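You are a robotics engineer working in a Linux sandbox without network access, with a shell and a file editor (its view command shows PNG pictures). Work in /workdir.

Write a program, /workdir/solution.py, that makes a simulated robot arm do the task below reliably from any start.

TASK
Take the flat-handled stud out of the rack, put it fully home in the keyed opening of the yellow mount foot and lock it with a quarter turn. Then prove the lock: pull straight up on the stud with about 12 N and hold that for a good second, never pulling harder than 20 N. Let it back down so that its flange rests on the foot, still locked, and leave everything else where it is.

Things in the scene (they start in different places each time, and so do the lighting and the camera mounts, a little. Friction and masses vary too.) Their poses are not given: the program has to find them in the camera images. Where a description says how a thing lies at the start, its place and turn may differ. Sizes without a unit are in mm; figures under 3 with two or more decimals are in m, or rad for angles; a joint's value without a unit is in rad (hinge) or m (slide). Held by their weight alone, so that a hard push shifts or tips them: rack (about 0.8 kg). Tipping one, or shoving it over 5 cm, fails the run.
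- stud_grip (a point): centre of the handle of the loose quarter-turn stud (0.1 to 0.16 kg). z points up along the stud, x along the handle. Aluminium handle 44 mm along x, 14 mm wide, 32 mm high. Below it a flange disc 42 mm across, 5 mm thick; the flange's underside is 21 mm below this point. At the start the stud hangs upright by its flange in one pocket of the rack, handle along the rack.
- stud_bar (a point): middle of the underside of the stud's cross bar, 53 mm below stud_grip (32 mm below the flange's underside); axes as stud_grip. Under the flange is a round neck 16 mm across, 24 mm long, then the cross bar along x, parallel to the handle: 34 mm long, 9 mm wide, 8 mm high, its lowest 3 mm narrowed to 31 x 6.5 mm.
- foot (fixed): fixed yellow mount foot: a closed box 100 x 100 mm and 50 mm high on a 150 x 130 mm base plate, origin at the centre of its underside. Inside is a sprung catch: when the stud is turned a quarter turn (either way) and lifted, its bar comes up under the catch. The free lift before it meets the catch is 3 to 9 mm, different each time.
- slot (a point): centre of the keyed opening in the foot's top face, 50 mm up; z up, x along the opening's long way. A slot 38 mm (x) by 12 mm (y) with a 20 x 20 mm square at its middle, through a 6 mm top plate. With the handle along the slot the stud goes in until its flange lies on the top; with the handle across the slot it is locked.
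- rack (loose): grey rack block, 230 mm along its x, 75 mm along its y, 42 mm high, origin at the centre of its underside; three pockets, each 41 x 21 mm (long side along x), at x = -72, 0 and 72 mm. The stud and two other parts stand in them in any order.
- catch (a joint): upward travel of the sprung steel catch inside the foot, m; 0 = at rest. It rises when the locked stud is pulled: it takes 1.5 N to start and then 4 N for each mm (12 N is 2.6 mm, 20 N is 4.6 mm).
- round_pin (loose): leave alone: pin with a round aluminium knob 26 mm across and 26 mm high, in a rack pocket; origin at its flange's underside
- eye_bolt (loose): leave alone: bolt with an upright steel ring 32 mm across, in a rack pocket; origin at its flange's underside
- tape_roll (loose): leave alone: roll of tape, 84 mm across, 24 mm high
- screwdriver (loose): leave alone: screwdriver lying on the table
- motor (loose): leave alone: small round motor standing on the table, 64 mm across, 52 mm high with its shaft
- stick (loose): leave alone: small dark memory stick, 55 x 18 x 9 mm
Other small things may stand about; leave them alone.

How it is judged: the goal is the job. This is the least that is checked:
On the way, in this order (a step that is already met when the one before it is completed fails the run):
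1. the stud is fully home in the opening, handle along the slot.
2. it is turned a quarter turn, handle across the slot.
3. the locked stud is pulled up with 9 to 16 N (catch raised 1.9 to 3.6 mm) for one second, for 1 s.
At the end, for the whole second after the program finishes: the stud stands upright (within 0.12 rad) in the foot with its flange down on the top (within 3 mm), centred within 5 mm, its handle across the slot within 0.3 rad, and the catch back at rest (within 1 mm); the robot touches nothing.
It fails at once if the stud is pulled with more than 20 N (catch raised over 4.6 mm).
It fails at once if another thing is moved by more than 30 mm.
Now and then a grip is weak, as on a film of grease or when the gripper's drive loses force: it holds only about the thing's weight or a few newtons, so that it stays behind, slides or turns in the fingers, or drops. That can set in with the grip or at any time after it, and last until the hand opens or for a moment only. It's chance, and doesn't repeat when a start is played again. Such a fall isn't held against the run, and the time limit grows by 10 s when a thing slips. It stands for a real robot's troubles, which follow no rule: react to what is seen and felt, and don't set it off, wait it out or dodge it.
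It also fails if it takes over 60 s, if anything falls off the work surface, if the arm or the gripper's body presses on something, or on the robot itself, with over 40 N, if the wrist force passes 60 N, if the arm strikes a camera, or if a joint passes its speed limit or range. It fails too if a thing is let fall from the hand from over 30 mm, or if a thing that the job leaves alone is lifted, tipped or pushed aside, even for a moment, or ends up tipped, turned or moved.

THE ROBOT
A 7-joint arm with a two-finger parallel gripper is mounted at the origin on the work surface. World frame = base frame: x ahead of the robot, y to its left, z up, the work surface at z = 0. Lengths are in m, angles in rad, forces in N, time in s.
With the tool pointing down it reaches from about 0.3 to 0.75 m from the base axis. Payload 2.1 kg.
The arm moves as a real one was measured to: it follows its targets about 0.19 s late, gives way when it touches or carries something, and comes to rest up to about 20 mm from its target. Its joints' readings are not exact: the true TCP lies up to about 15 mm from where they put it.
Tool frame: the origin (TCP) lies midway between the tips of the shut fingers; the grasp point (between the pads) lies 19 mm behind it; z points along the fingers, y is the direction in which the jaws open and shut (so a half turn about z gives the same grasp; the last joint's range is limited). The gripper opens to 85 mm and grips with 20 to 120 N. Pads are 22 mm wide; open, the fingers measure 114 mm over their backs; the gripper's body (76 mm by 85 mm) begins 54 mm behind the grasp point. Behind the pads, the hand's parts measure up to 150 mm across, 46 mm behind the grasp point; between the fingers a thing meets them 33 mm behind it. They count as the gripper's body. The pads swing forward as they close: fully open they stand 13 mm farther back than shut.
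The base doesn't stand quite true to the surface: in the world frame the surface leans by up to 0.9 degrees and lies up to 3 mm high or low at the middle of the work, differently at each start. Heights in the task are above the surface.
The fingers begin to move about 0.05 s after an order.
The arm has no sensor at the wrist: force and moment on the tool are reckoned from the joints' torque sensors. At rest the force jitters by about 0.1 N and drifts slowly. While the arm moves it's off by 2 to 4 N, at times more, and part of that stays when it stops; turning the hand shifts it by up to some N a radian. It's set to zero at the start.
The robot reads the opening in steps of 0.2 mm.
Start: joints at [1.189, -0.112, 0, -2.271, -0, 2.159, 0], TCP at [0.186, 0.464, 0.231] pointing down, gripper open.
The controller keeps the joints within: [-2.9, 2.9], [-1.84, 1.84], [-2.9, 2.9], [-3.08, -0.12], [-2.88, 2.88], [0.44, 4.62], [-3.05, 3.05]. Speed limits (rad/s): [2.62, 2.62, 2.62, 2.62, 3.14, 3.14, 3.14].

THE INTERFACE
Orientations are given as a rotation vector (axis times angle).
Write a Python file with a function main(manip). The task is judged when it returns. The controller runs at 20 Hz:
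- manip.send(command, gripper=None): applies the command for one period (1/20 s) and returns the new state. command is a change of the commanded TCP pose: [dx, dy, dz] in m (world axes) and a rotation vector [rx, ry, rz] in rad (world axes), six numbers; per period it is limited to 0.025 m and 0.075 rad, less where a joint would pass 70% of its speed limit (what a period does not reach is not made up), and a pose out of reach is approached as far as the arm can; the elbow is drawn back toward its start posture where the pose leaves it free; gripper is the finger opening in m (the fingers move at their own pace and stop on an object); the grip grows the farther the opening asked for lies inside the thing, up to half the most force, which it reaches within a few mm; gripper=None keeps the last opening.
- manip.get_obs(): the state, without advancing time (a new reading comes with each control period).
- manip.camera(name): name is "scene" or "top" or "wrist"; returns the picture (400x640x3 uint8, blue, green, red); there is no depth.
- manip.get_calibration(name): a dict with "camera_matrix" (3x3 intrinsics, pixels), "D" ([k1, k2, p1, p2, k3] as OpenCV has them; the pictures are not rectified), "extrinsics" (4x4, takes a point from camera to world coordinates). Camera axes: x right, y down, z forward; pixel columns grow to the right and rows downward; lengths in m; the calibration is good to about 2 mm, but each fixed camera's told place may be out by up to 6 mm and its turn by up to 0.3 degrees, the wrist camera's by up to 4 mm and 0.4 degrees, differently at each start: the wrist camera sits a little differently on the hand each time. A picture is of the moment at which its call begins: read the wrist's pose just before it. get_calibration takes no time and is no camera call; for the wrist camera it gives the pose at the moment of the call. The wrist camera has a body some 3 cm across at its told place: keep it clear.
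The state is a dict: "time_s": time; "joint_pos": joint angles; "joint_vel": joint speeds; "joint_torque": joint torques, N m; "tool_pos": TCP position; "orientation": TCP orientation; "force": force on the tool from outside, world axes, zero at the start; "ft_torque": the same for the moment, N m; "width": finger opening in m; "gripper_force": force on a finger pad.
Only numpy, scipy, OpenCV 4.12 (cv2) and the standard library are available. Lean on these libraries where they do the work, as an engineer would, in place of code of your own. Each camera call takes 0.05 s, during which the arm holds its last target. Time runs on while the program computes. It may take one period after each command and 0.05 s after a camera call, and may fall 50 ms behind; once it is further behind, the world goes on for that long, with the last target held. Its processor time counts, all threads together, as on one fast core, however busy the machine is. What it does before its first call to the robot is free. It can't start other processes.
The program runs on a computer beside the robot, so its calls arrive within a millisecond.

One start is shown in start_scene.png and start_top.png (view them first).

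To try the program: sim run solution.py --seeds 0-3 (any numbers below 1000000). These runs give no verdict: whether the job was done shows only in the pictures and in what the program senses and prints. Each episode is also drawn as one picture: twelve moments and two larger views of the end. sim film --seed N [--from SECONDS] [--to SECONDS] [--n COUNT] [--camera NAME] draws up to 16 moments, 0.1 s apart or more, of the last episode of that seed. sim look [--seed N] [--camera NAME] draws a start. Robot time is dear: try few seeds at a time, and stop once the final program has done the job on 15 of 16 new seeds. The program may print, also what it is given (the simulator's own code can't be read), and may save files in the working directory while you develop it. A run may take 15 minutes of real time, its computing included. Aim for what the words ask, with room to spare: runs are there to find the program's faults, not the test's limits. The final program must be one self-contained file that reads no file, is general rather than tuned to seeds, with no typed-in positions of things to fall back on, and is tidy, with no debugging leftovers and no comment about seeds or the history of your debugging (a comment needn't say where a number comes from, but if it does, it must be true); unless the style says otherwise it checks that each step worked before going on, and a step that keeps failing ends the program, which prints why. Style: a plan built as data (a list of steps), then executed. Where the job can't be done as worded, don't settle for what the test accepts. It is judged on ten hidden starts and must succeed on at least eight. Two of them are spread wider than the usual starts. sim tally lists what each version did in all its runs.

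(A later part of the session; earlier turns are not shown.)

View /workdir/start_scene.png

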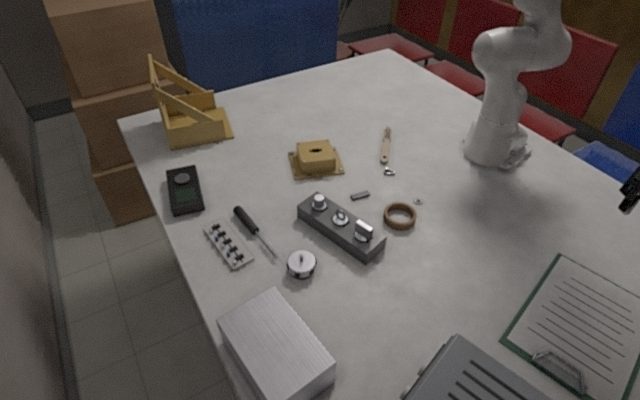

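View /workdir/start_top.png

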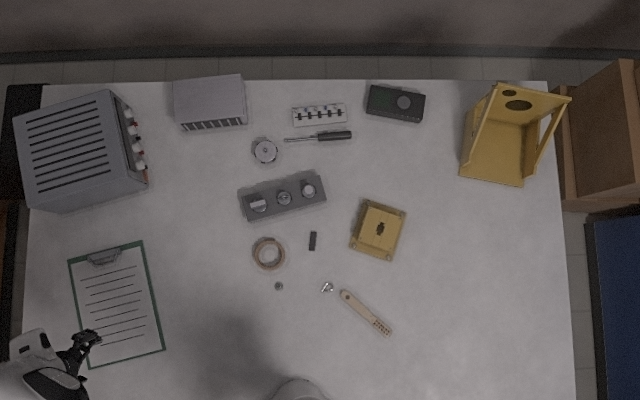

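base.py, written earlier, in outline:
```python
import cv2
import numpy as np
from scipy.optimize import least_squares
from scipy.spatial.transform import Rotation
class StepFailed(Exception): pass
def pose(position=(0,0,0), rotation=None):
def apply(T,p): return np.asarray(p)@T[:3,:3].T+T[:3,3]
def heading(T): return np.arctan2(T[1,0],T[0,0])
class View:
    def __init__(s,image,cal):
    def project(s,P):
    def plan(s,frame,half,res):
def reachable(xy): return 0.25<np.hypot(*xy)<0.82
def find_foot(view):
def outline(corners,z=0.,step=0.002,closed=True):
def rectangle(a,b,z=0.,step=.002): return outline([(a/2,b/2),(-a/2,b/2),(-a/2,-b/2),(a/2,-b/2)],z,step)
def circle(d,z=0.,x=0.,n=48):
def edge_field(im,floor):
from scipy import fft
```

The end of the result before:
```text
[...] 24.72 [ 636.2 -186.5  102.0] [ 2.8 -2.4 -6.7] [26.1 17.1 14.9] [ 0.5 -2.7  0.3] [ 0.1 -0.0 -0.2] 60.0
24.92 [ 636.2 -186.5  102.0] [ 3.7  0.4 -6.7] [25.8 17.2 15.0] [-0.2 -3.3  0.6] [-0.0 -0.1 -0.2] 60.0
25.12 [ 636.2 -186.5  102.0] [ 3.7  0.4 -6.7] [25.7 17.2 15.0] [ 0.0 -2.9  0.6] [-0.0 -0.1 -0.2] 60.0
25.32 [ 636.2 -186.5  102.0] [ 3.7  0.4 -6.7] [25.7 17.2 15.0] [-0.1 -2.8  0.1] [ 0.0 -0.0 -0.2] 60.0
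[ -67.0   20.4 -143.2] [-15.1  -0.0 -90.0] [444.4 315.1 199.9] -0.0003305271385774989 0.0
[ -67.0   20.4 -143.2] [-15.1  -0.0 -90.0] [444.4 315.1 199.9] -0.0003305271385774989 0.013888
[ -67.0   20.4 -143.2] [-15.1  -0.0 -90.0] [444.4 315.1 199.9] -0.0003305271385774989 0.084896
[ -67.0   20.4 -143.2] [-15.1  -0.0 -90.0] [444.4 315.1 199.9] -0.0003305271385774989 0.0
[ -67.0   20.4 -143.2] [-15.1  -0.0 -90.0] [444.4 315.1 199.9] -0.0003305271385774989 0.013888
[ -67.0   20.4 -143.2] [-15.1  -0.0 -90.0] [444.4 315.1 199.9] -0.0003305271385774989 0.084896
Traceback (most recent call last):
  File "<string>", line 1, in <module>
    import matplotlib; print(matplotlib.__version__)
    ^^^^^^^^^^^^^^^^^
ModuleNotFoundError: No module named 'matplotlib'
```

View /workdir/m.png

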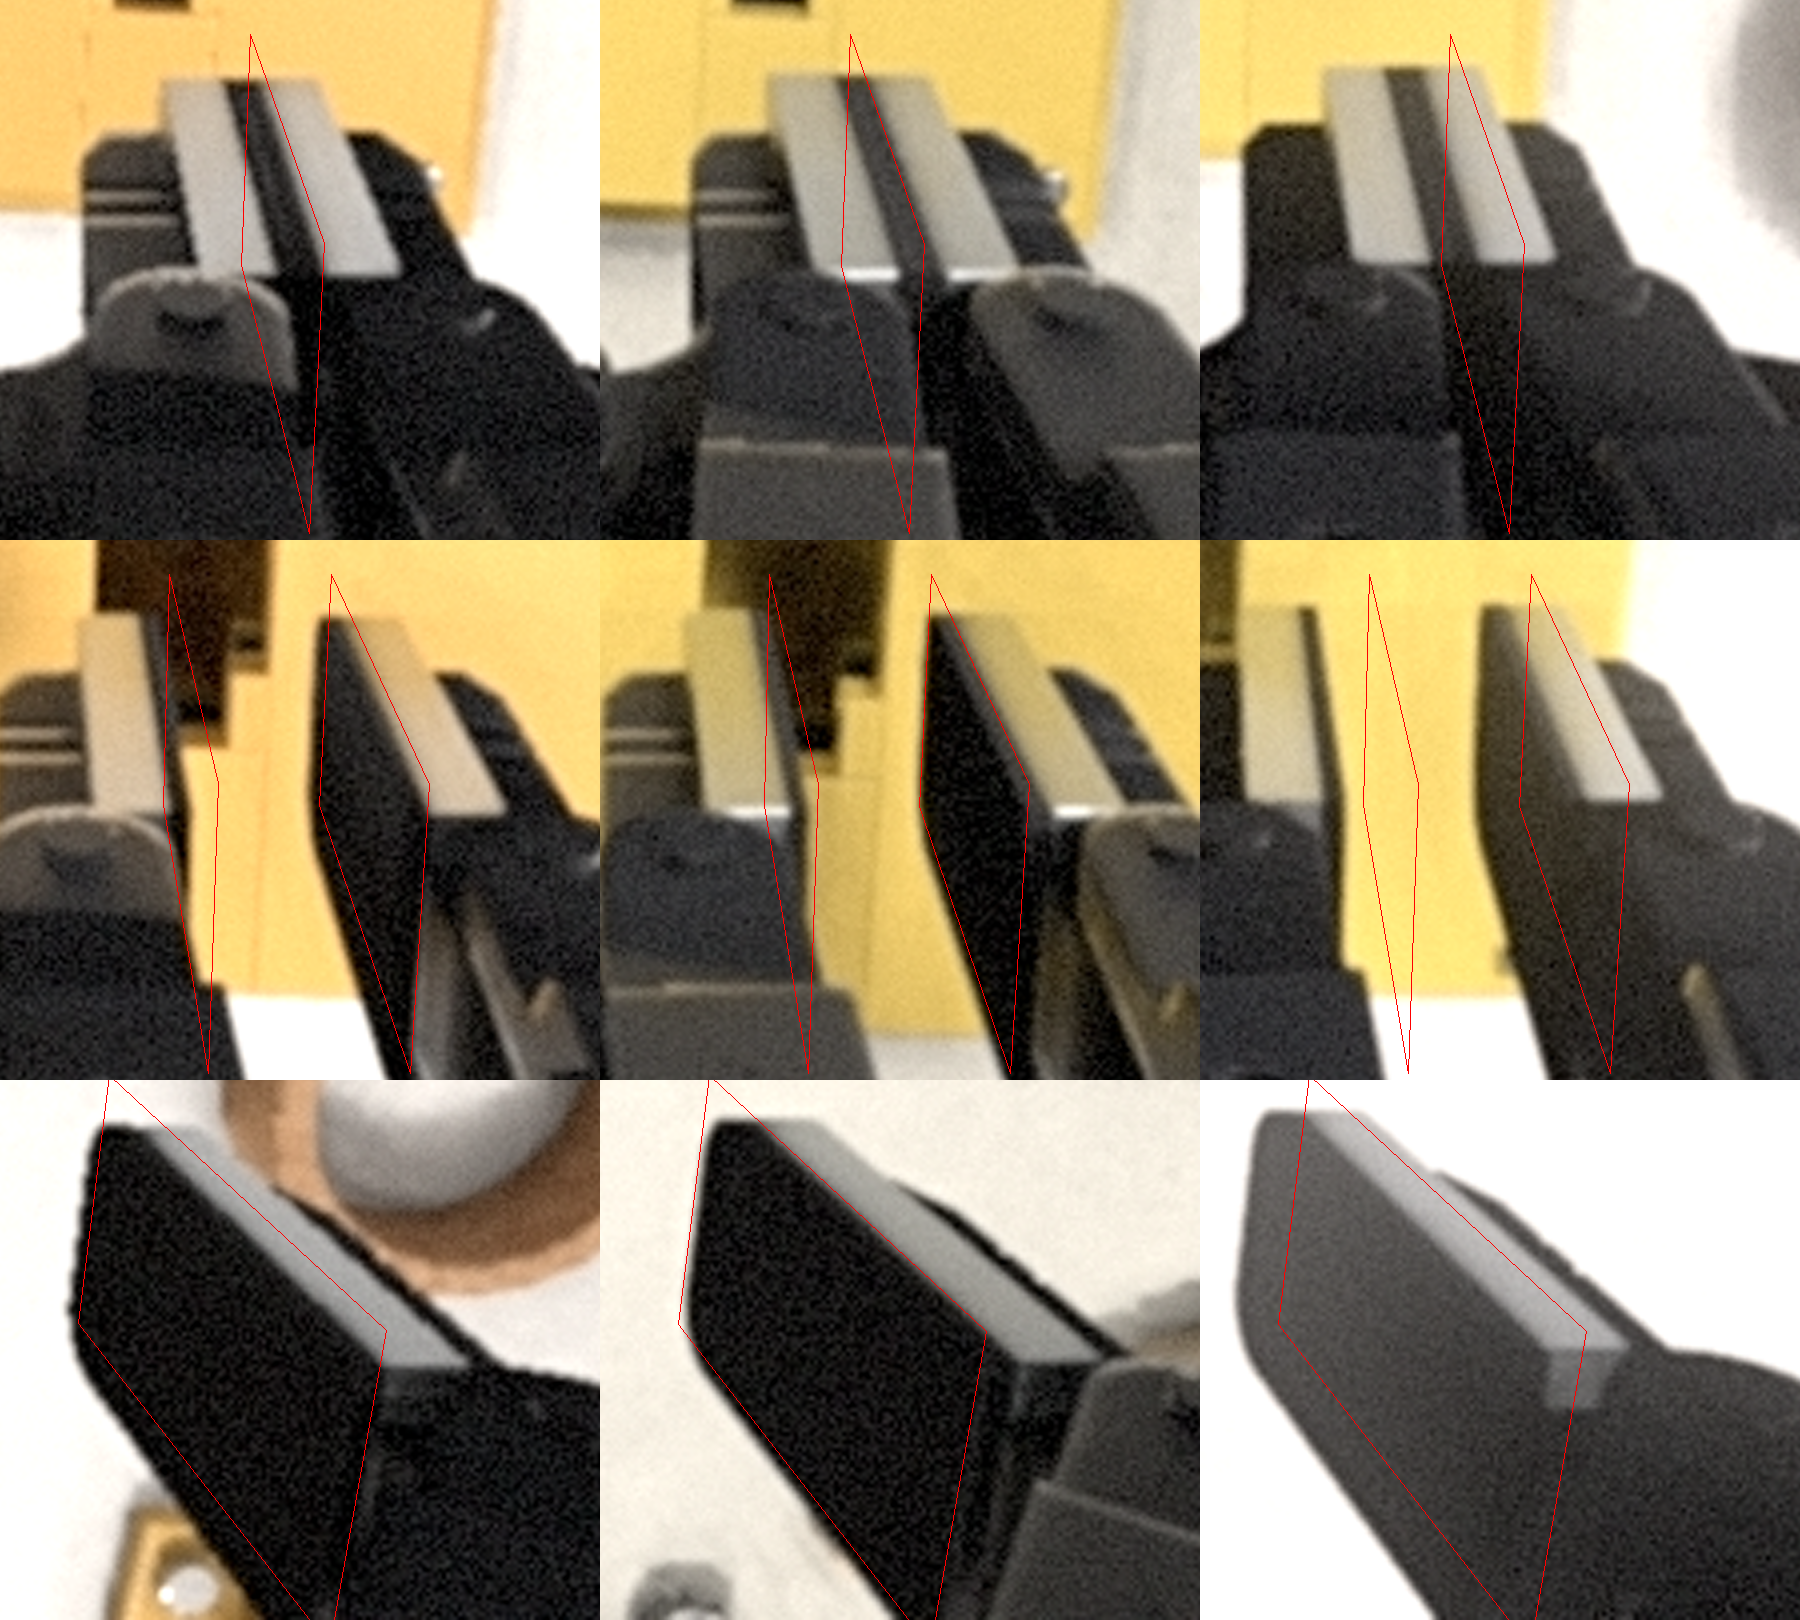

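```bash
cd /workdir; cat > t3.py <<'E'
# measure the foot's screws and plate thickness, given the plate's and slot's stated sizes
from base import *
import pickle,glob
np.set_printoptions(precision=2,suppress=True,linewidth=200)
V=[]
for f in sorted(glob.glob('d/a_*')):
    F,R,log,shots=pickle.load(open(f,'rb'))
    for s in shots:
        if s[0] in('foot_hi','foot_lo2','foot_90'): V.append((F,View(s[2],s[3])))
ims=[]
for F,v in V[3:]:
    b,g,r=cv2.split(v.image.astype(np.float32)+8)
    y=np.log((r+g)/2/b)
    ims.append(cv2.resize(np.clip(y*250+30,0,255).astype(np.uint8)[20:370,160:520],None,fx=1.8,fy=1.8))
cv2.imwrite('m.png',np.vstack([np.hstack(ims[:3]),np.hstack(ims[3:])]))
E
python3 t3.py
```

View /workdir/m.png

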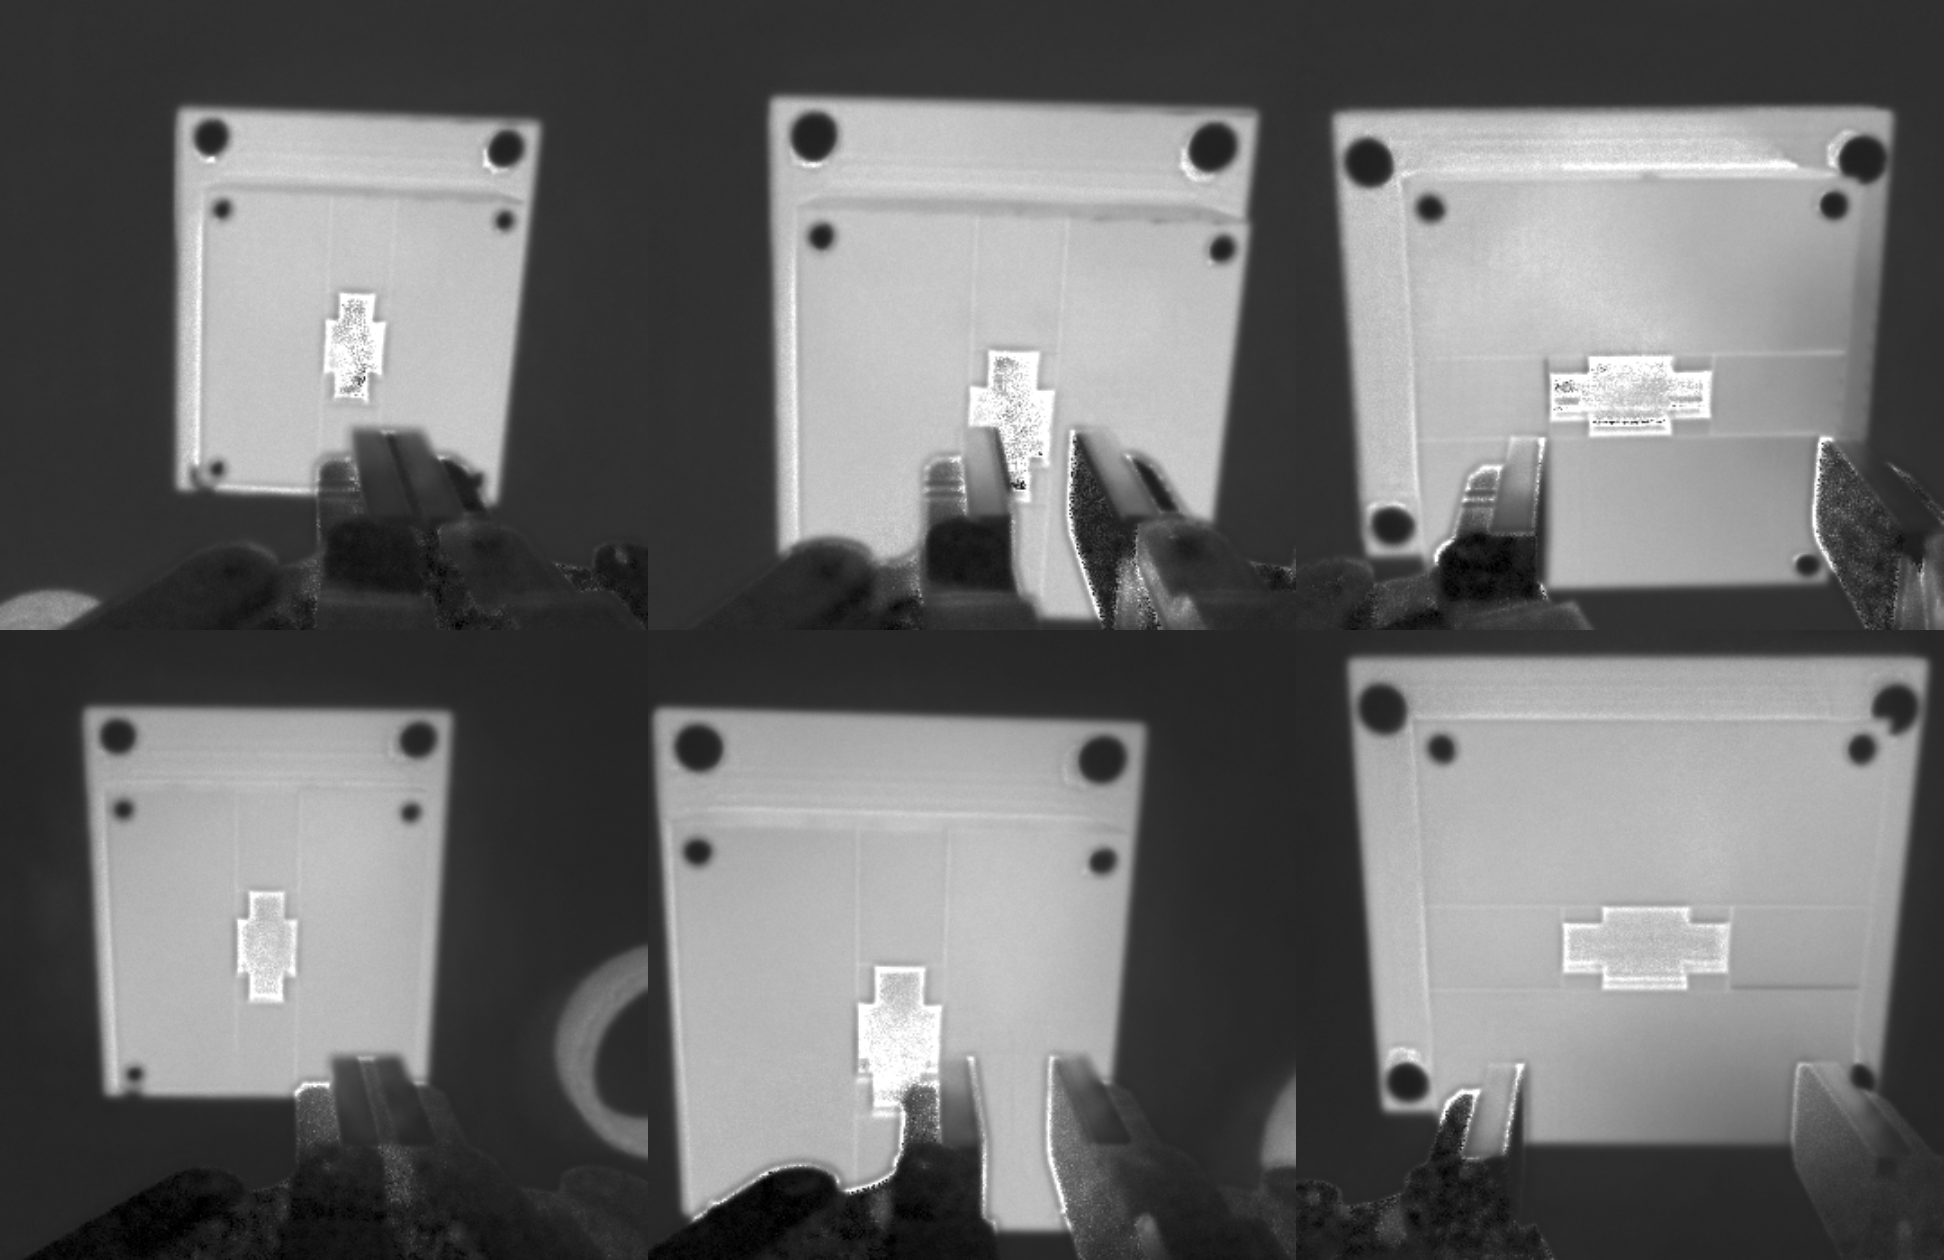

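```bash
cd /workdir; cat > fit.py <<'E'
from base import *
from scipy.ndimage import map_coordinates
def yellowness(im):
    b,g,r=cv2.split(im.astype(np.float32)+8); return np.log((r+g)/2/b)
def brightness(im): return np.log(cv2.cvtColor(im,cv2.COLOR_BGR2GRAY).astype(np.float32)+30)
def gradient(ch):
    ch=cv2.GaussianBlur(ch,(0,0),0.8); return np.dstack([cv2.Scharr(ch,-1,1,0),cv2.Scharr(ch,-1,0,1)])/32
def hidden(p,eye,lo,hi):
    d=eye-p+1e-12; a,b=(np.array(lo)-p)/d,(np.array(hi)-p)/d
    return np.maximum(np.minimum(a,b).max(1),0.004)<np.maximum(a,b).min(1)
def match(view,G,E,T,reach,signed=False,floor=.01):
    uv=view.project(apply(T,E[:,0])); t=view.project(apply(T,E[:,0]+1e-4*E[:,1]))-uv
    n=np.c_[t[:,1],-t[:,0]]/np.linalg.norm(t,axis=1)[:,None]
    off=np.arange(-reach,reach+.01,1.)
    xy=(uv[:,None]+off[:,None]*n[:,None]).astype(np.float32)
    g=cv2.remap(G,xy,None,cv2.INTER_CUBIC)
    s=(g*n[:,None]).sum(2)
    if not signed: s=np.abs(s)
    l,c,r=s[:,:-2],s[:,1:-1],s[:,2:]
    peak=(c>l)&(c>=r)&(c>floor)&(c>.85*np.linalg.norm(g[:,1:-1],axis=2))
    k=(peak*np.sqrt(np.abs(c))*np.exp(-(off[1:-1]/reach)**2)).argmax(1); i=np.arange(len(k))
    ok=peak[i,k]; d=off[k+1]+((l-r)/(2*(l+r-2*c)-1e-9))[i,k]
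    return ok,uv+d[:,None]*n,n
E
cat > t3.py <<'E'
from fit import *
import pickle,glob
np.set_printoptions(precision=2,suppress=True,linewidth=200)
V=[];S=[]
for f in sorted(glob.glob('d/a_*')):
    F,R,log,shots=pickle.load(open(f,'rb')); S.append(shots)
    for s in shots:
        if s[0] in('foot_hi','foot_lo2','foot_90'): V.append([F,View(s[2],s[3])])
h=[(19,-6),(19,6),(10,6),(10,10),(-10,10),(-10,6)]
SL=outline(np.vstack([h,-np.array(h)])/1e3,step=.002)
def model(g,eye):
    g=g/1e3
    P=rectangle(.15,.13,-.05,.005); out=np.cross(P[:,1],[0,0,1]); P[((eye-P[:,0])*out).sum(1)<0,0,2]+=g[0]
    P[:,0]+=out*g[8]
    L=[P,SL]
    for sx in(-1,1):
        for sy in(-1,1):
            for x,y,z,d in((g[1],g[1],g[2],g[3]),g[4:8]):
                c=circle(d,z,0,20); c[:,0]+=(sx*x,sy*y,0); c[:,1]*=-1; L.append(c)
    return np.vstack(L)
g=np.array([6,44,.5,6.5,64,54,-42,13,0.])
for e in V:
    F,v=e; G=gradient(yellowness(v.image)); e.append(G); eye=apply(inv(F),v.pose[:3,3]); e.append(eye); E=model(g,eye)
    c=[F@pose((x,y,z),(0,0,a)) for x in np.arange(-.021,.022,.003) for y in np.arange(-.021,.022,.003) for z in(-.006,0,.006) for a in(-.05,0,.05)]
    e[0]=max(c,key=lambda T:match(v,G,E[::3],T,4,True,.02)[0].sum())
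for reach in(8,6,4,3,3):
    M=[]
    for T,v,G,eye in V:
        E=model(g,eye); ok,uv,n=match(v,G,E,T,reach,True,.02); ok&=~hidden(E[:,0],eye,(-.051,-.051,-.05),(.051,.051,-.001)); ok&=(uv[:,1]<255)|(uv[:,0]<240); M.append((ok,uv,n))
    def res(x):
        return np.concatenate([((v.project(apply(T@pose(x[9+6*i:12+6*i]/1e3,x[12+6*i:15+6*i]/1e2),model(x[:9],eye)[:,0]))-uv)*n).sum(1)[ok] for i,((T,v,G,eye),(ok,uv,n)) in enumerate(zip(V,M))])
    r=least_squares(res,np.r_[g,np.zeros(6*len(V))],loss='cauchy',f_scale=reach/8,max_nfev=6); x=r.x; g=x[:9]
    for i,e in enumerate(V): e[0]=e[0]@pose(x[9+6*i:12+6*i]/1e3,x[12+6*i:15+6*i]/1e2)
    print(g,np.median(abs(r.fun)))
for e in V: print(e[0][:3,3]*1e3,Rotation.from_matrix(e[0][:3,:3]).as_euler('xyz',True))
E
python3 t3.py
```

```bash
cd /workdir; cat > t4.py <<'E'
from fit import *
import pickle,glob
np.set_printoptions(precision=2,suppress=True,linewidth=200)
V=[]
for f in sorted(glob.glob('d/a_*')):
    F,R,log,shots=pickle.load(open(f,'rb'))
    for s in shots:
        if s[0] in('rack_hi',):
            v=View(s[2],s[3]); v.pose=inv(s[4])@v.pose; V.append([np.zeros(3),v,gradient(brightness(s[2])),s[5]])
def line(a,b,n):
    a,b=np.array(a),np.array(b); return np.array([(a+(b-a)*t,(b-a)/np.linalg.norm(b-a)) for t in np.linspace(.15,.85,n)])
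def model(g,w):
    hx,rub,th,L=g/1e3; z=-.013; y=w/2; E=[]
    for s in(-1,1):
        E+=[line((-hx,s*y,z),(hx,s*y,z),12),line((hx,s*y,z),(hx,s*y,z-.02),8),line((-hx,s*(y+rub),z),(-hx,s*(y+rub),z-L),14),
            line((-hx,s*y,z),(-hx,s*(y+th),z),6),line((-hx,s*(y+rub),z-L),(-hx,s*(y+th),z-L),6),line((-hx,s*(y+th),z-.016),(-hx,s*(y+th),z-L),8)]
    return np.vstack(E)
g=np.array([11,1.5,7,37.5])
for e in V:
    _,v,G,w=e;E=model(g,w); a=np.arange(-.006,.0061,.001)
    e[0]=np.array(max([(x,y,z) for x in a for y in a for z in a],key=lambda p:match(v,G,E,pose(p),2,False,.03)[0].sum()))
for reach in(5,4,3,3,3):
    M=[match(v,G,model(g,w),pose(p),reach,False,.03) for p,v,G,w in V]
    def res(x): return np.concatenate([((v.project(x[4+3*i:7+3*i]/1e3+model(x[:4],w)[:,0])-uv)*n).sum(1)[ok] for i,((p,v,G,w),(ok,uv,n)) in enumerate(zip(V,M))])
    r=least_squares(res,np.r_[g,np.ravel([e[0] for e in V])*1e3],loss='cauchy',f_scale=.5); g=r.x[:4]
    for i,e in enumerate(V): e[0]=r.x[4+3*i:7+3*i]/1e3
    print(r.x,np.median(abs(r.fun)),[m[0].mean().round(2) for m in M])
o=[]
for p,v,G,w in V:
    im=cv2.resize(v.image,None,fx=3,fy=3,interpolation=cv2.INTER_CUBIC)
    for q in v.project(model(g,w)[:,0]+p): cv2.circle(im,tuple((q*3+1).round().astype(int)),1,(0,0,255),-1)
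    o.append(im[780:,500:])
cv2.imwrite('m.png',np.vstack(o))
E
python3 t4.py
```

View /workdir/m.png

```text
[  5.52  44.85   0.49   5.43  66.1   53.01 -39.47  12.73   0.45] 0.8840039164967283
[  5.44  44.9    0.43   5.68  65.87  52.87 -38.75  12.64   0.68] 0.5131840404608693
[  4.57  44.81   1.04   5.76  65.89  52.83 -38.27  12.75   1.2 ] 0.34749663603560355
[  4.62  44.83   1.13   5.76  65.97  52.88 -38.35  12.74   1.19] 0.29878170968591483
[  4.63  44.82   1.13   5.77  65.94  52.88 -38.34  12.74   1.17] 0.2753024395794477
[477.67  55.04  48.88] [  0.43  -0.74 -24.34]
[476.39  55.45  51.54] [  0.97  -1.02 -24.18]
[475.83  60.2   51.4 ] [  0.74  -0.8  -24.31]
[513.8 179.   56.2] [  0.25  -0.39 -28.35]
[512.64 179.86  58.08] [  0.44  -0.56 -28.22]
[512.35 182.96  58.68] [  0.47  -1.13 -28.33]
[ 550.61 -241.47   49.13] [-0.6   0.63 26.95]
[ 547.98 -240.24   44.23] [-1.72  0.24 25.  ]
[ 549.05 -236.66   53.92] [-0.81  0.22 25.04]
```

```text
[10.6   1.75  7.3  37.64  5.84  2.93  4.61  2.14  0.89 -3.13  0.5   4.4  -1.36] 0.3892961333580202 [np.float64(0.72), np.float64(0.86), np.float64(0.86)]
[10.62  1.6   7.16 37.63  5.67  2.97  4.34  2.23  0.92 -3.11  0.35  4.47 -1.54] 0.36981538702262096 [np.float64(0.7), np.float64(0.77), np.float64(0.88)]
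[10.54  1.47  7.2  37.3   5.54  3.07  4.1   2.07  0.97 -3.17  0.24  4.62 -1.9 ] 0.3085944345202135 [np.float64(0.65), np.float64(0.72), np.float64(0.89)]
[10.52  1.49  7.22 37.13  5.58  3.07  4.17  2.06  0.95 -3.13  0.26  4.63 -1.95] 0.2587531854386324 [np.float64(0.66), np.float64(0.7), np.float64(0.89)]
[10.52  1.5   7.22 37.1   5.58  3.06  4.14  2.06  0.95 -3.12  0.27  4.62 -1.95] 0.25450054930879656 [np.float64(0.65), np.float64(0.71), np.float64(0.89)]
```

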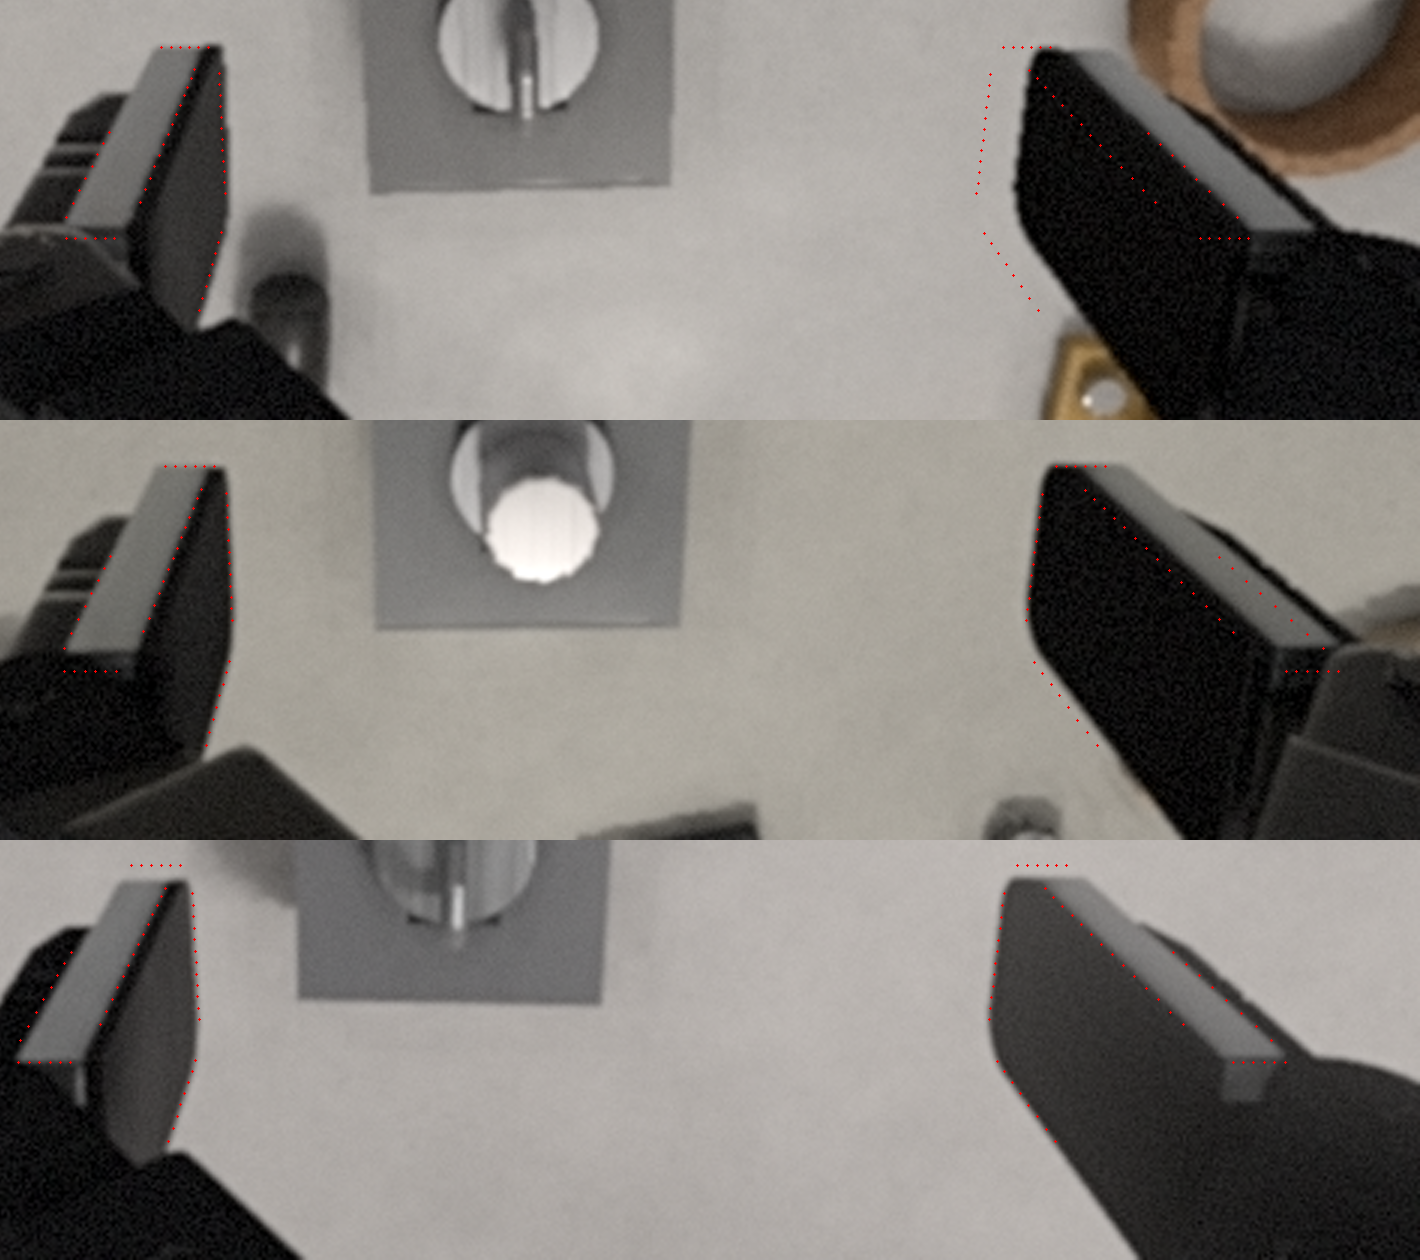

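```bash
cd /workdir; cat >> fit.py <<'E'
def grid(span,step):
    ax=[np.arange(-round(s/d),round(s/d)+1)*d for s,d in zip(span,np.broadcast_to(step,3))]
    return np.stack(np.meshgrid(*ax),-1).reshape(-1,3)
def search(view,G,E,T,shifts,yaws=(0,),signed=True,floor=.02,blur=1.2):
    U=G/np.sqrt((G**2).sum(2,keepdims=True)+floor**2)
    U=cv2.GaussianBlur(U,(0,0),blur)
    best=(-1,None)
    for a in yaws:
        X=T@pose(rotation=(0,0,a)); P=apply(X,E[:,0])
        t=view.project(apply(X,E[:,0]+1e-4*E[:,1]))-view.project(P); n=np.c_[t[:,1],-t[:,0]]/np.linalg.norm(t,axis=1)[:,None]
        uv=view.project(P+(shifts@T[:3,:3].T)[:,None]).astype(np.float32)
        s=(cv2.remap(U,uv,None,cv2.INTER_LINEAR)*n).sum(2).mean(1); k=s.argmax()
        if s[k]>best[0]: best=s[k],T@pose(shifts[k],(0,0,a))
    return best
E
python3 - <<'E'
import re
s=open('t3.py').read()
s=re.sub(r"    c=\[F@pose.*\n.*\n","    sc,e[0]=search(v,G,E[::2],F,grid((.022,.022,.012),(.002,.002,.003)),np.arange(-.06,.07,.02),blur=2); print(sc)\n",s)
s=s.replace("[6,44,.5,6.5,64,54,-42,13,0.]","[8,45,.5,6,66,53,-39,13,0.]")
open('t3.py','w').write(s)
s=open('t4.py').read()
s=s.replace("    return np.vstack(E)","    for e,k in zip(E,[-1,-1,1,1,1,-1,1,1,-1,-1,-1,1]): e[:,1]*=k\n    return np.vstack(E)")
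s=re.sub(r"    e\[0\]=np.array\(max.*\n","    sc,T=search(v,G,E,np.eye(4),grid((.007,)*3,.001)); e[0]=T[:3,3]; print(sc)\n",s)
open('t4.py','w').write(s)
E
python3 t3.py; python3 t4.py
```

View /workdir/m.png

```text
0.6359700911585333
0.49102948300074156
0.56537310610181
0.619972545542704
0.42027758616278804
0.5398280229992063
0.17572510949308004
0.21351867863955237
0.49758145499652334
[  5.58  44.82   0.9    5.73  65.54  52.64 -37.9   12.58   0.57] 0.45732442481085256
[  5.21  45.06   1.25   5.81  66.19  53.14 -38.21  12.82   1.42] 0.32313597021017637
[  4.9   45.5    1.55   5.86  66.77  53.63 -38.12  12.91   2.09] 0.2774703949625277
[  5.04  45.56   1.57   5.81  66.8   53.66 -38.05  12.87   2.1 ] 0.25393973258672387
[  5.02  45.58   1.64   5.8   66.83  53.68 -38.08  12.88   2.13] 0.25700796615480526
[479.05  54.69  43.5 ] [  0.58  -0.21 -24.33]
[477.59  55.1   47.38] [  0.94  -0.61 -24.21]
[476.04  61.27  48.08] [  0.63  -0.83 -24.33]
[514.99 178.67  51.27] [  0.33  -0.09 -28.36]
[513.8  179.49  54.27] [  0.43  -0.17 -28.24]
[512.77 183.87  55.64] [  0.36  -0.98 -28.32]
[ 551.14 -243.74   47.19] [-1.28  0.82 25.01]
[ 549.79 -239.46   32.82] [-0.15  2.11 25.03]
[ 548.51 -235.98   50.69] [-0.93  0.22 25.01]
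0.7124678819994702
0.7743169364671088
0.7219784833822175
[10.87  0.92  6.3  37.41  1.35  1.63 -1.78  0.3   0.77 -2.9  -0.25  4.72 -2.24] 0.2745717089901304 [np.float64(0.88), np.float64(0.89), np.float64(0.95)]
[10.87  0.91  6.3  37.39  1.34  1.63 -1.75  0.29  0.79 -2.95 -0.25  4.73 -2.27] 0.25682870122243895 [np.float64(0.88), np.float64(0.87), np.float64(0.87)]
[10.87  0.91  6.3  37.39  1.34  1.63 -1.74  0.29  0.79 -2.96 -0.25  4.73 -2.27] 0.26001690377152076 [np.float64(0.88), np.float64(0.87), np.float64(0.86)]
[10.87  0.91  6.3  37.38  1.34  1.63 -1.74  0.29  0.79 -2.96 -0.25  4.73 -2.27] 0.2601600574505306 [np.float64(0.88), np.float64(0.87), np.float64(0.86)]
[10.87  0.91  6.3  37.4   1.34  1.63 -1.76  0.29  0.79 -2.95 -0.25  4.73 -2.26] 0.2511526098765394 [np.float64(0.89), np.float64(0.87), np.float64(0.86)]
```

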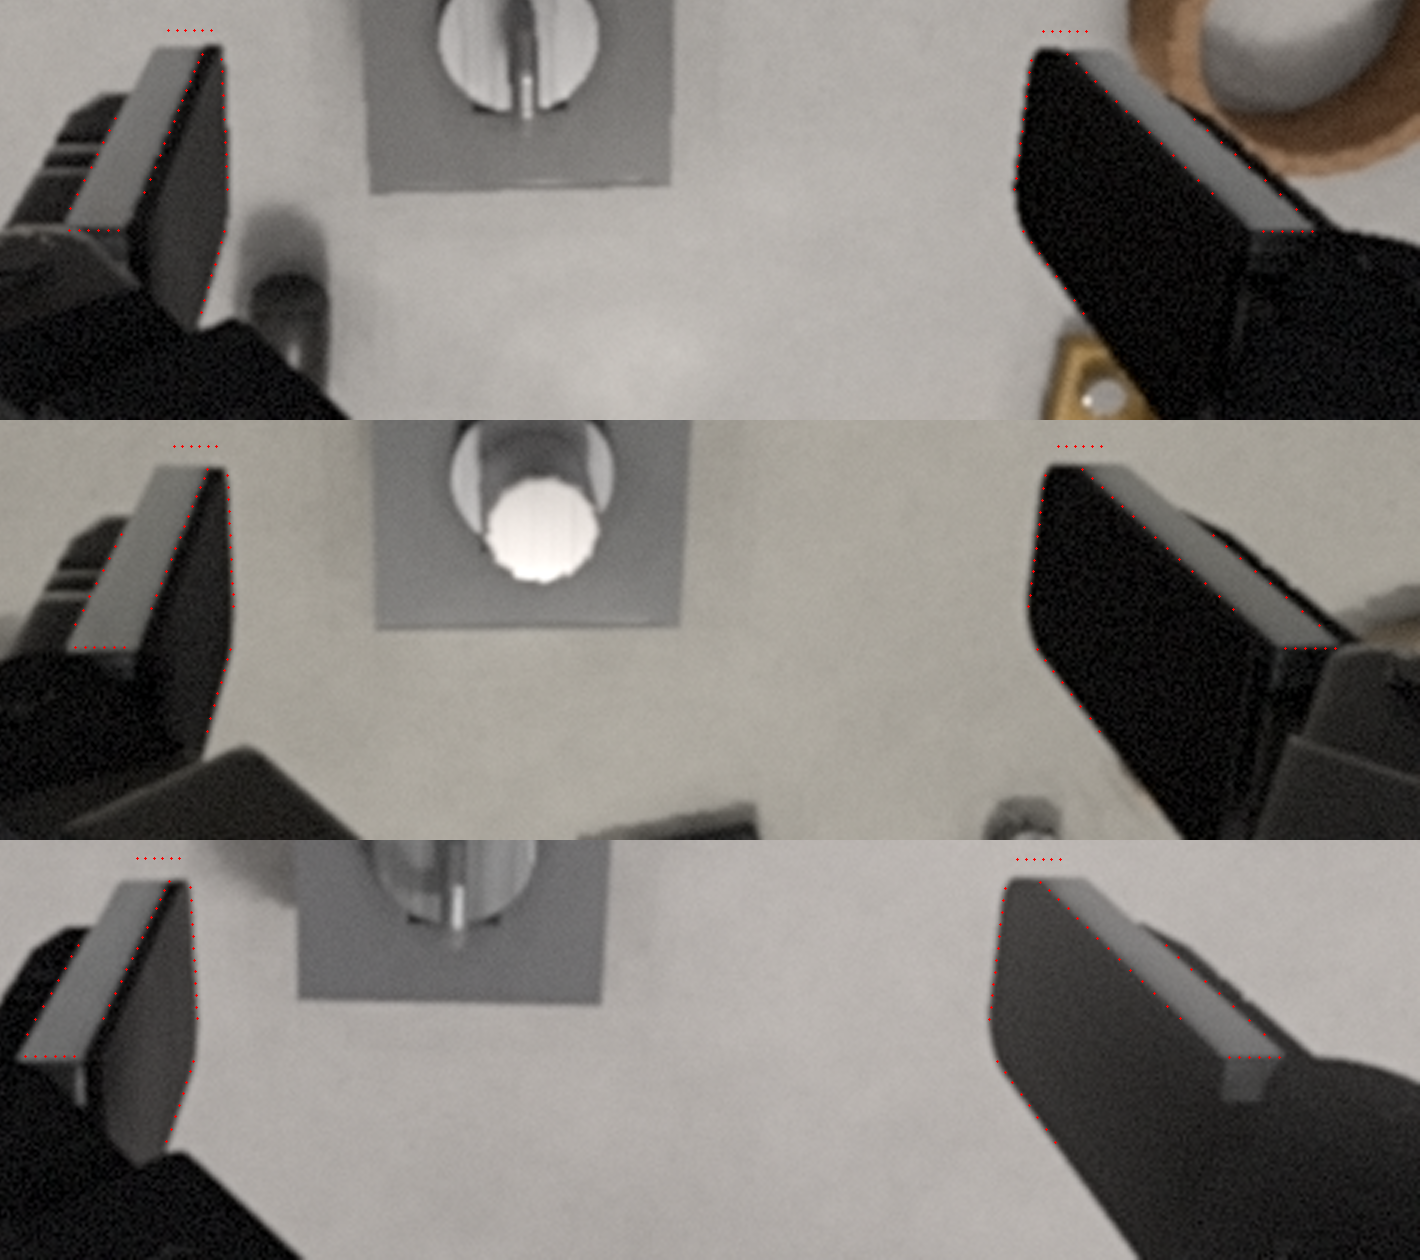

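```bash
cd /workdir; sed -i 's/out\*g\[8\]/out*0/; s/np.arange(-.06,.07,.02)/np.arange(-.16,.17,.02)/; s/for reach in(8,6,4,3,3)/for reach in(6,5,4,3,3,3)/; s/max_nfev=6/max_nfev=15/' t3.py; cat >> t3.py <<'E'
k=0
for (T,v,G,eye),(ok,uv,n) in zip(V,M):
    e=((v.project(apply(T,model(g,eye)[:,0]))-uv)*n).sum(1); e[~ok]=np.nan
    print(np.array([np.nanmedian(a) for a in np.split(e,[30,56,86,112,112+len(SL)])]),np.nanmedian(abs(e[112:112+len(SL)])))
E
python3 t3.py 2>/dev/null
```

```text
0.6359700911585289
0.4910294830007398
0.5653731061018086
0.6199725455427001
0.42027758616278693
0.5398280229992077
0.20606315862771518
0.21351867863955065
0.49758145499652245
[  7.41  44.59   0.49   5.65  65.05  52.2  -36.67  12.51   0.  ] 0.3621455781962015
[  7.41  44.56   0.66   5.79  65.04  52.16 -36.53  12.57 201.92] 0.329326854670568
[   7.28   44.55    0.58    5.8    65.05   52.15  -36.65   12.58 -477.5 ] 0.30411455989330344
[       7.12       44.52        0.54        5.8        65.05       52.13      -36.76       12.57 -1533541.78] 0.28017132136836315
[ 7.08e+00  4.45e+01  5.33e-01  5.78e+00  6.50e+01  5.21e+01 -3.68e+01  1.26e+01  4.14e+08] 0.277635317749772
[ 7.09e+00  4.45e+01  5.28e-01  5.77e+00  6.51e+01  5.21e+01 -3.68e+01  1.26e+01  1.07e+11] 0.27662546018907413
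[477.09  55.11  51.33] [  0.29   0.1  -24.3 ]
[475.94  55.62  52.96] [  0.63  -0.23 -24.19]
[475.61  59.65  52.72] [  0.09  -1.11 -24.28]
[513.13 179.18  58.93] [ -0.01   0.22 -28.35]
[512.21 180.03  59.19] [  0.08   0.28 -28.24]
[512.22 182.6   59.86] [  0.15  -1.37 -28.42]
[ 551.25 -239.21   62.06] [ 1.81 -0.6  31.07]
[ 549.55 -239.38   36.58] [-0.74  4.71 24.99]
[ 549.22 -236.97   55.17] [-1.51  0.   25.06]
[-0.03 -0.07 -0.03   nan -0.72 -0.02] 0.7216032247418422
[-0.09 -0.07 -0.06   nan -0.07 -0.2 ] 0.09282455885173196
[ 0.45 -0.03  0.05 -0.3  -0.67 -0.11] 0.6675184141607553
[ 0.02  0.1   0.18   nan -0.42  0.16] 0.5604895709607187
[ 0.09  0.11  0.08   nan -0.24  0.14] 0.25704270090358383
[ 0.49  0.96  1.3   0.15 -0.21 -0.12] 0.21397741280611793
[-1.68  0.15  0.16   nan  0.19  0.22] 0.46292929891349005
[-0.13 -0.01   nan   nan  0.02 -0.28] 0.27377714937469644
[ 0.19 -0.1   0.25 -0.14 -0.04  0.12] 0.09811764028363126
```

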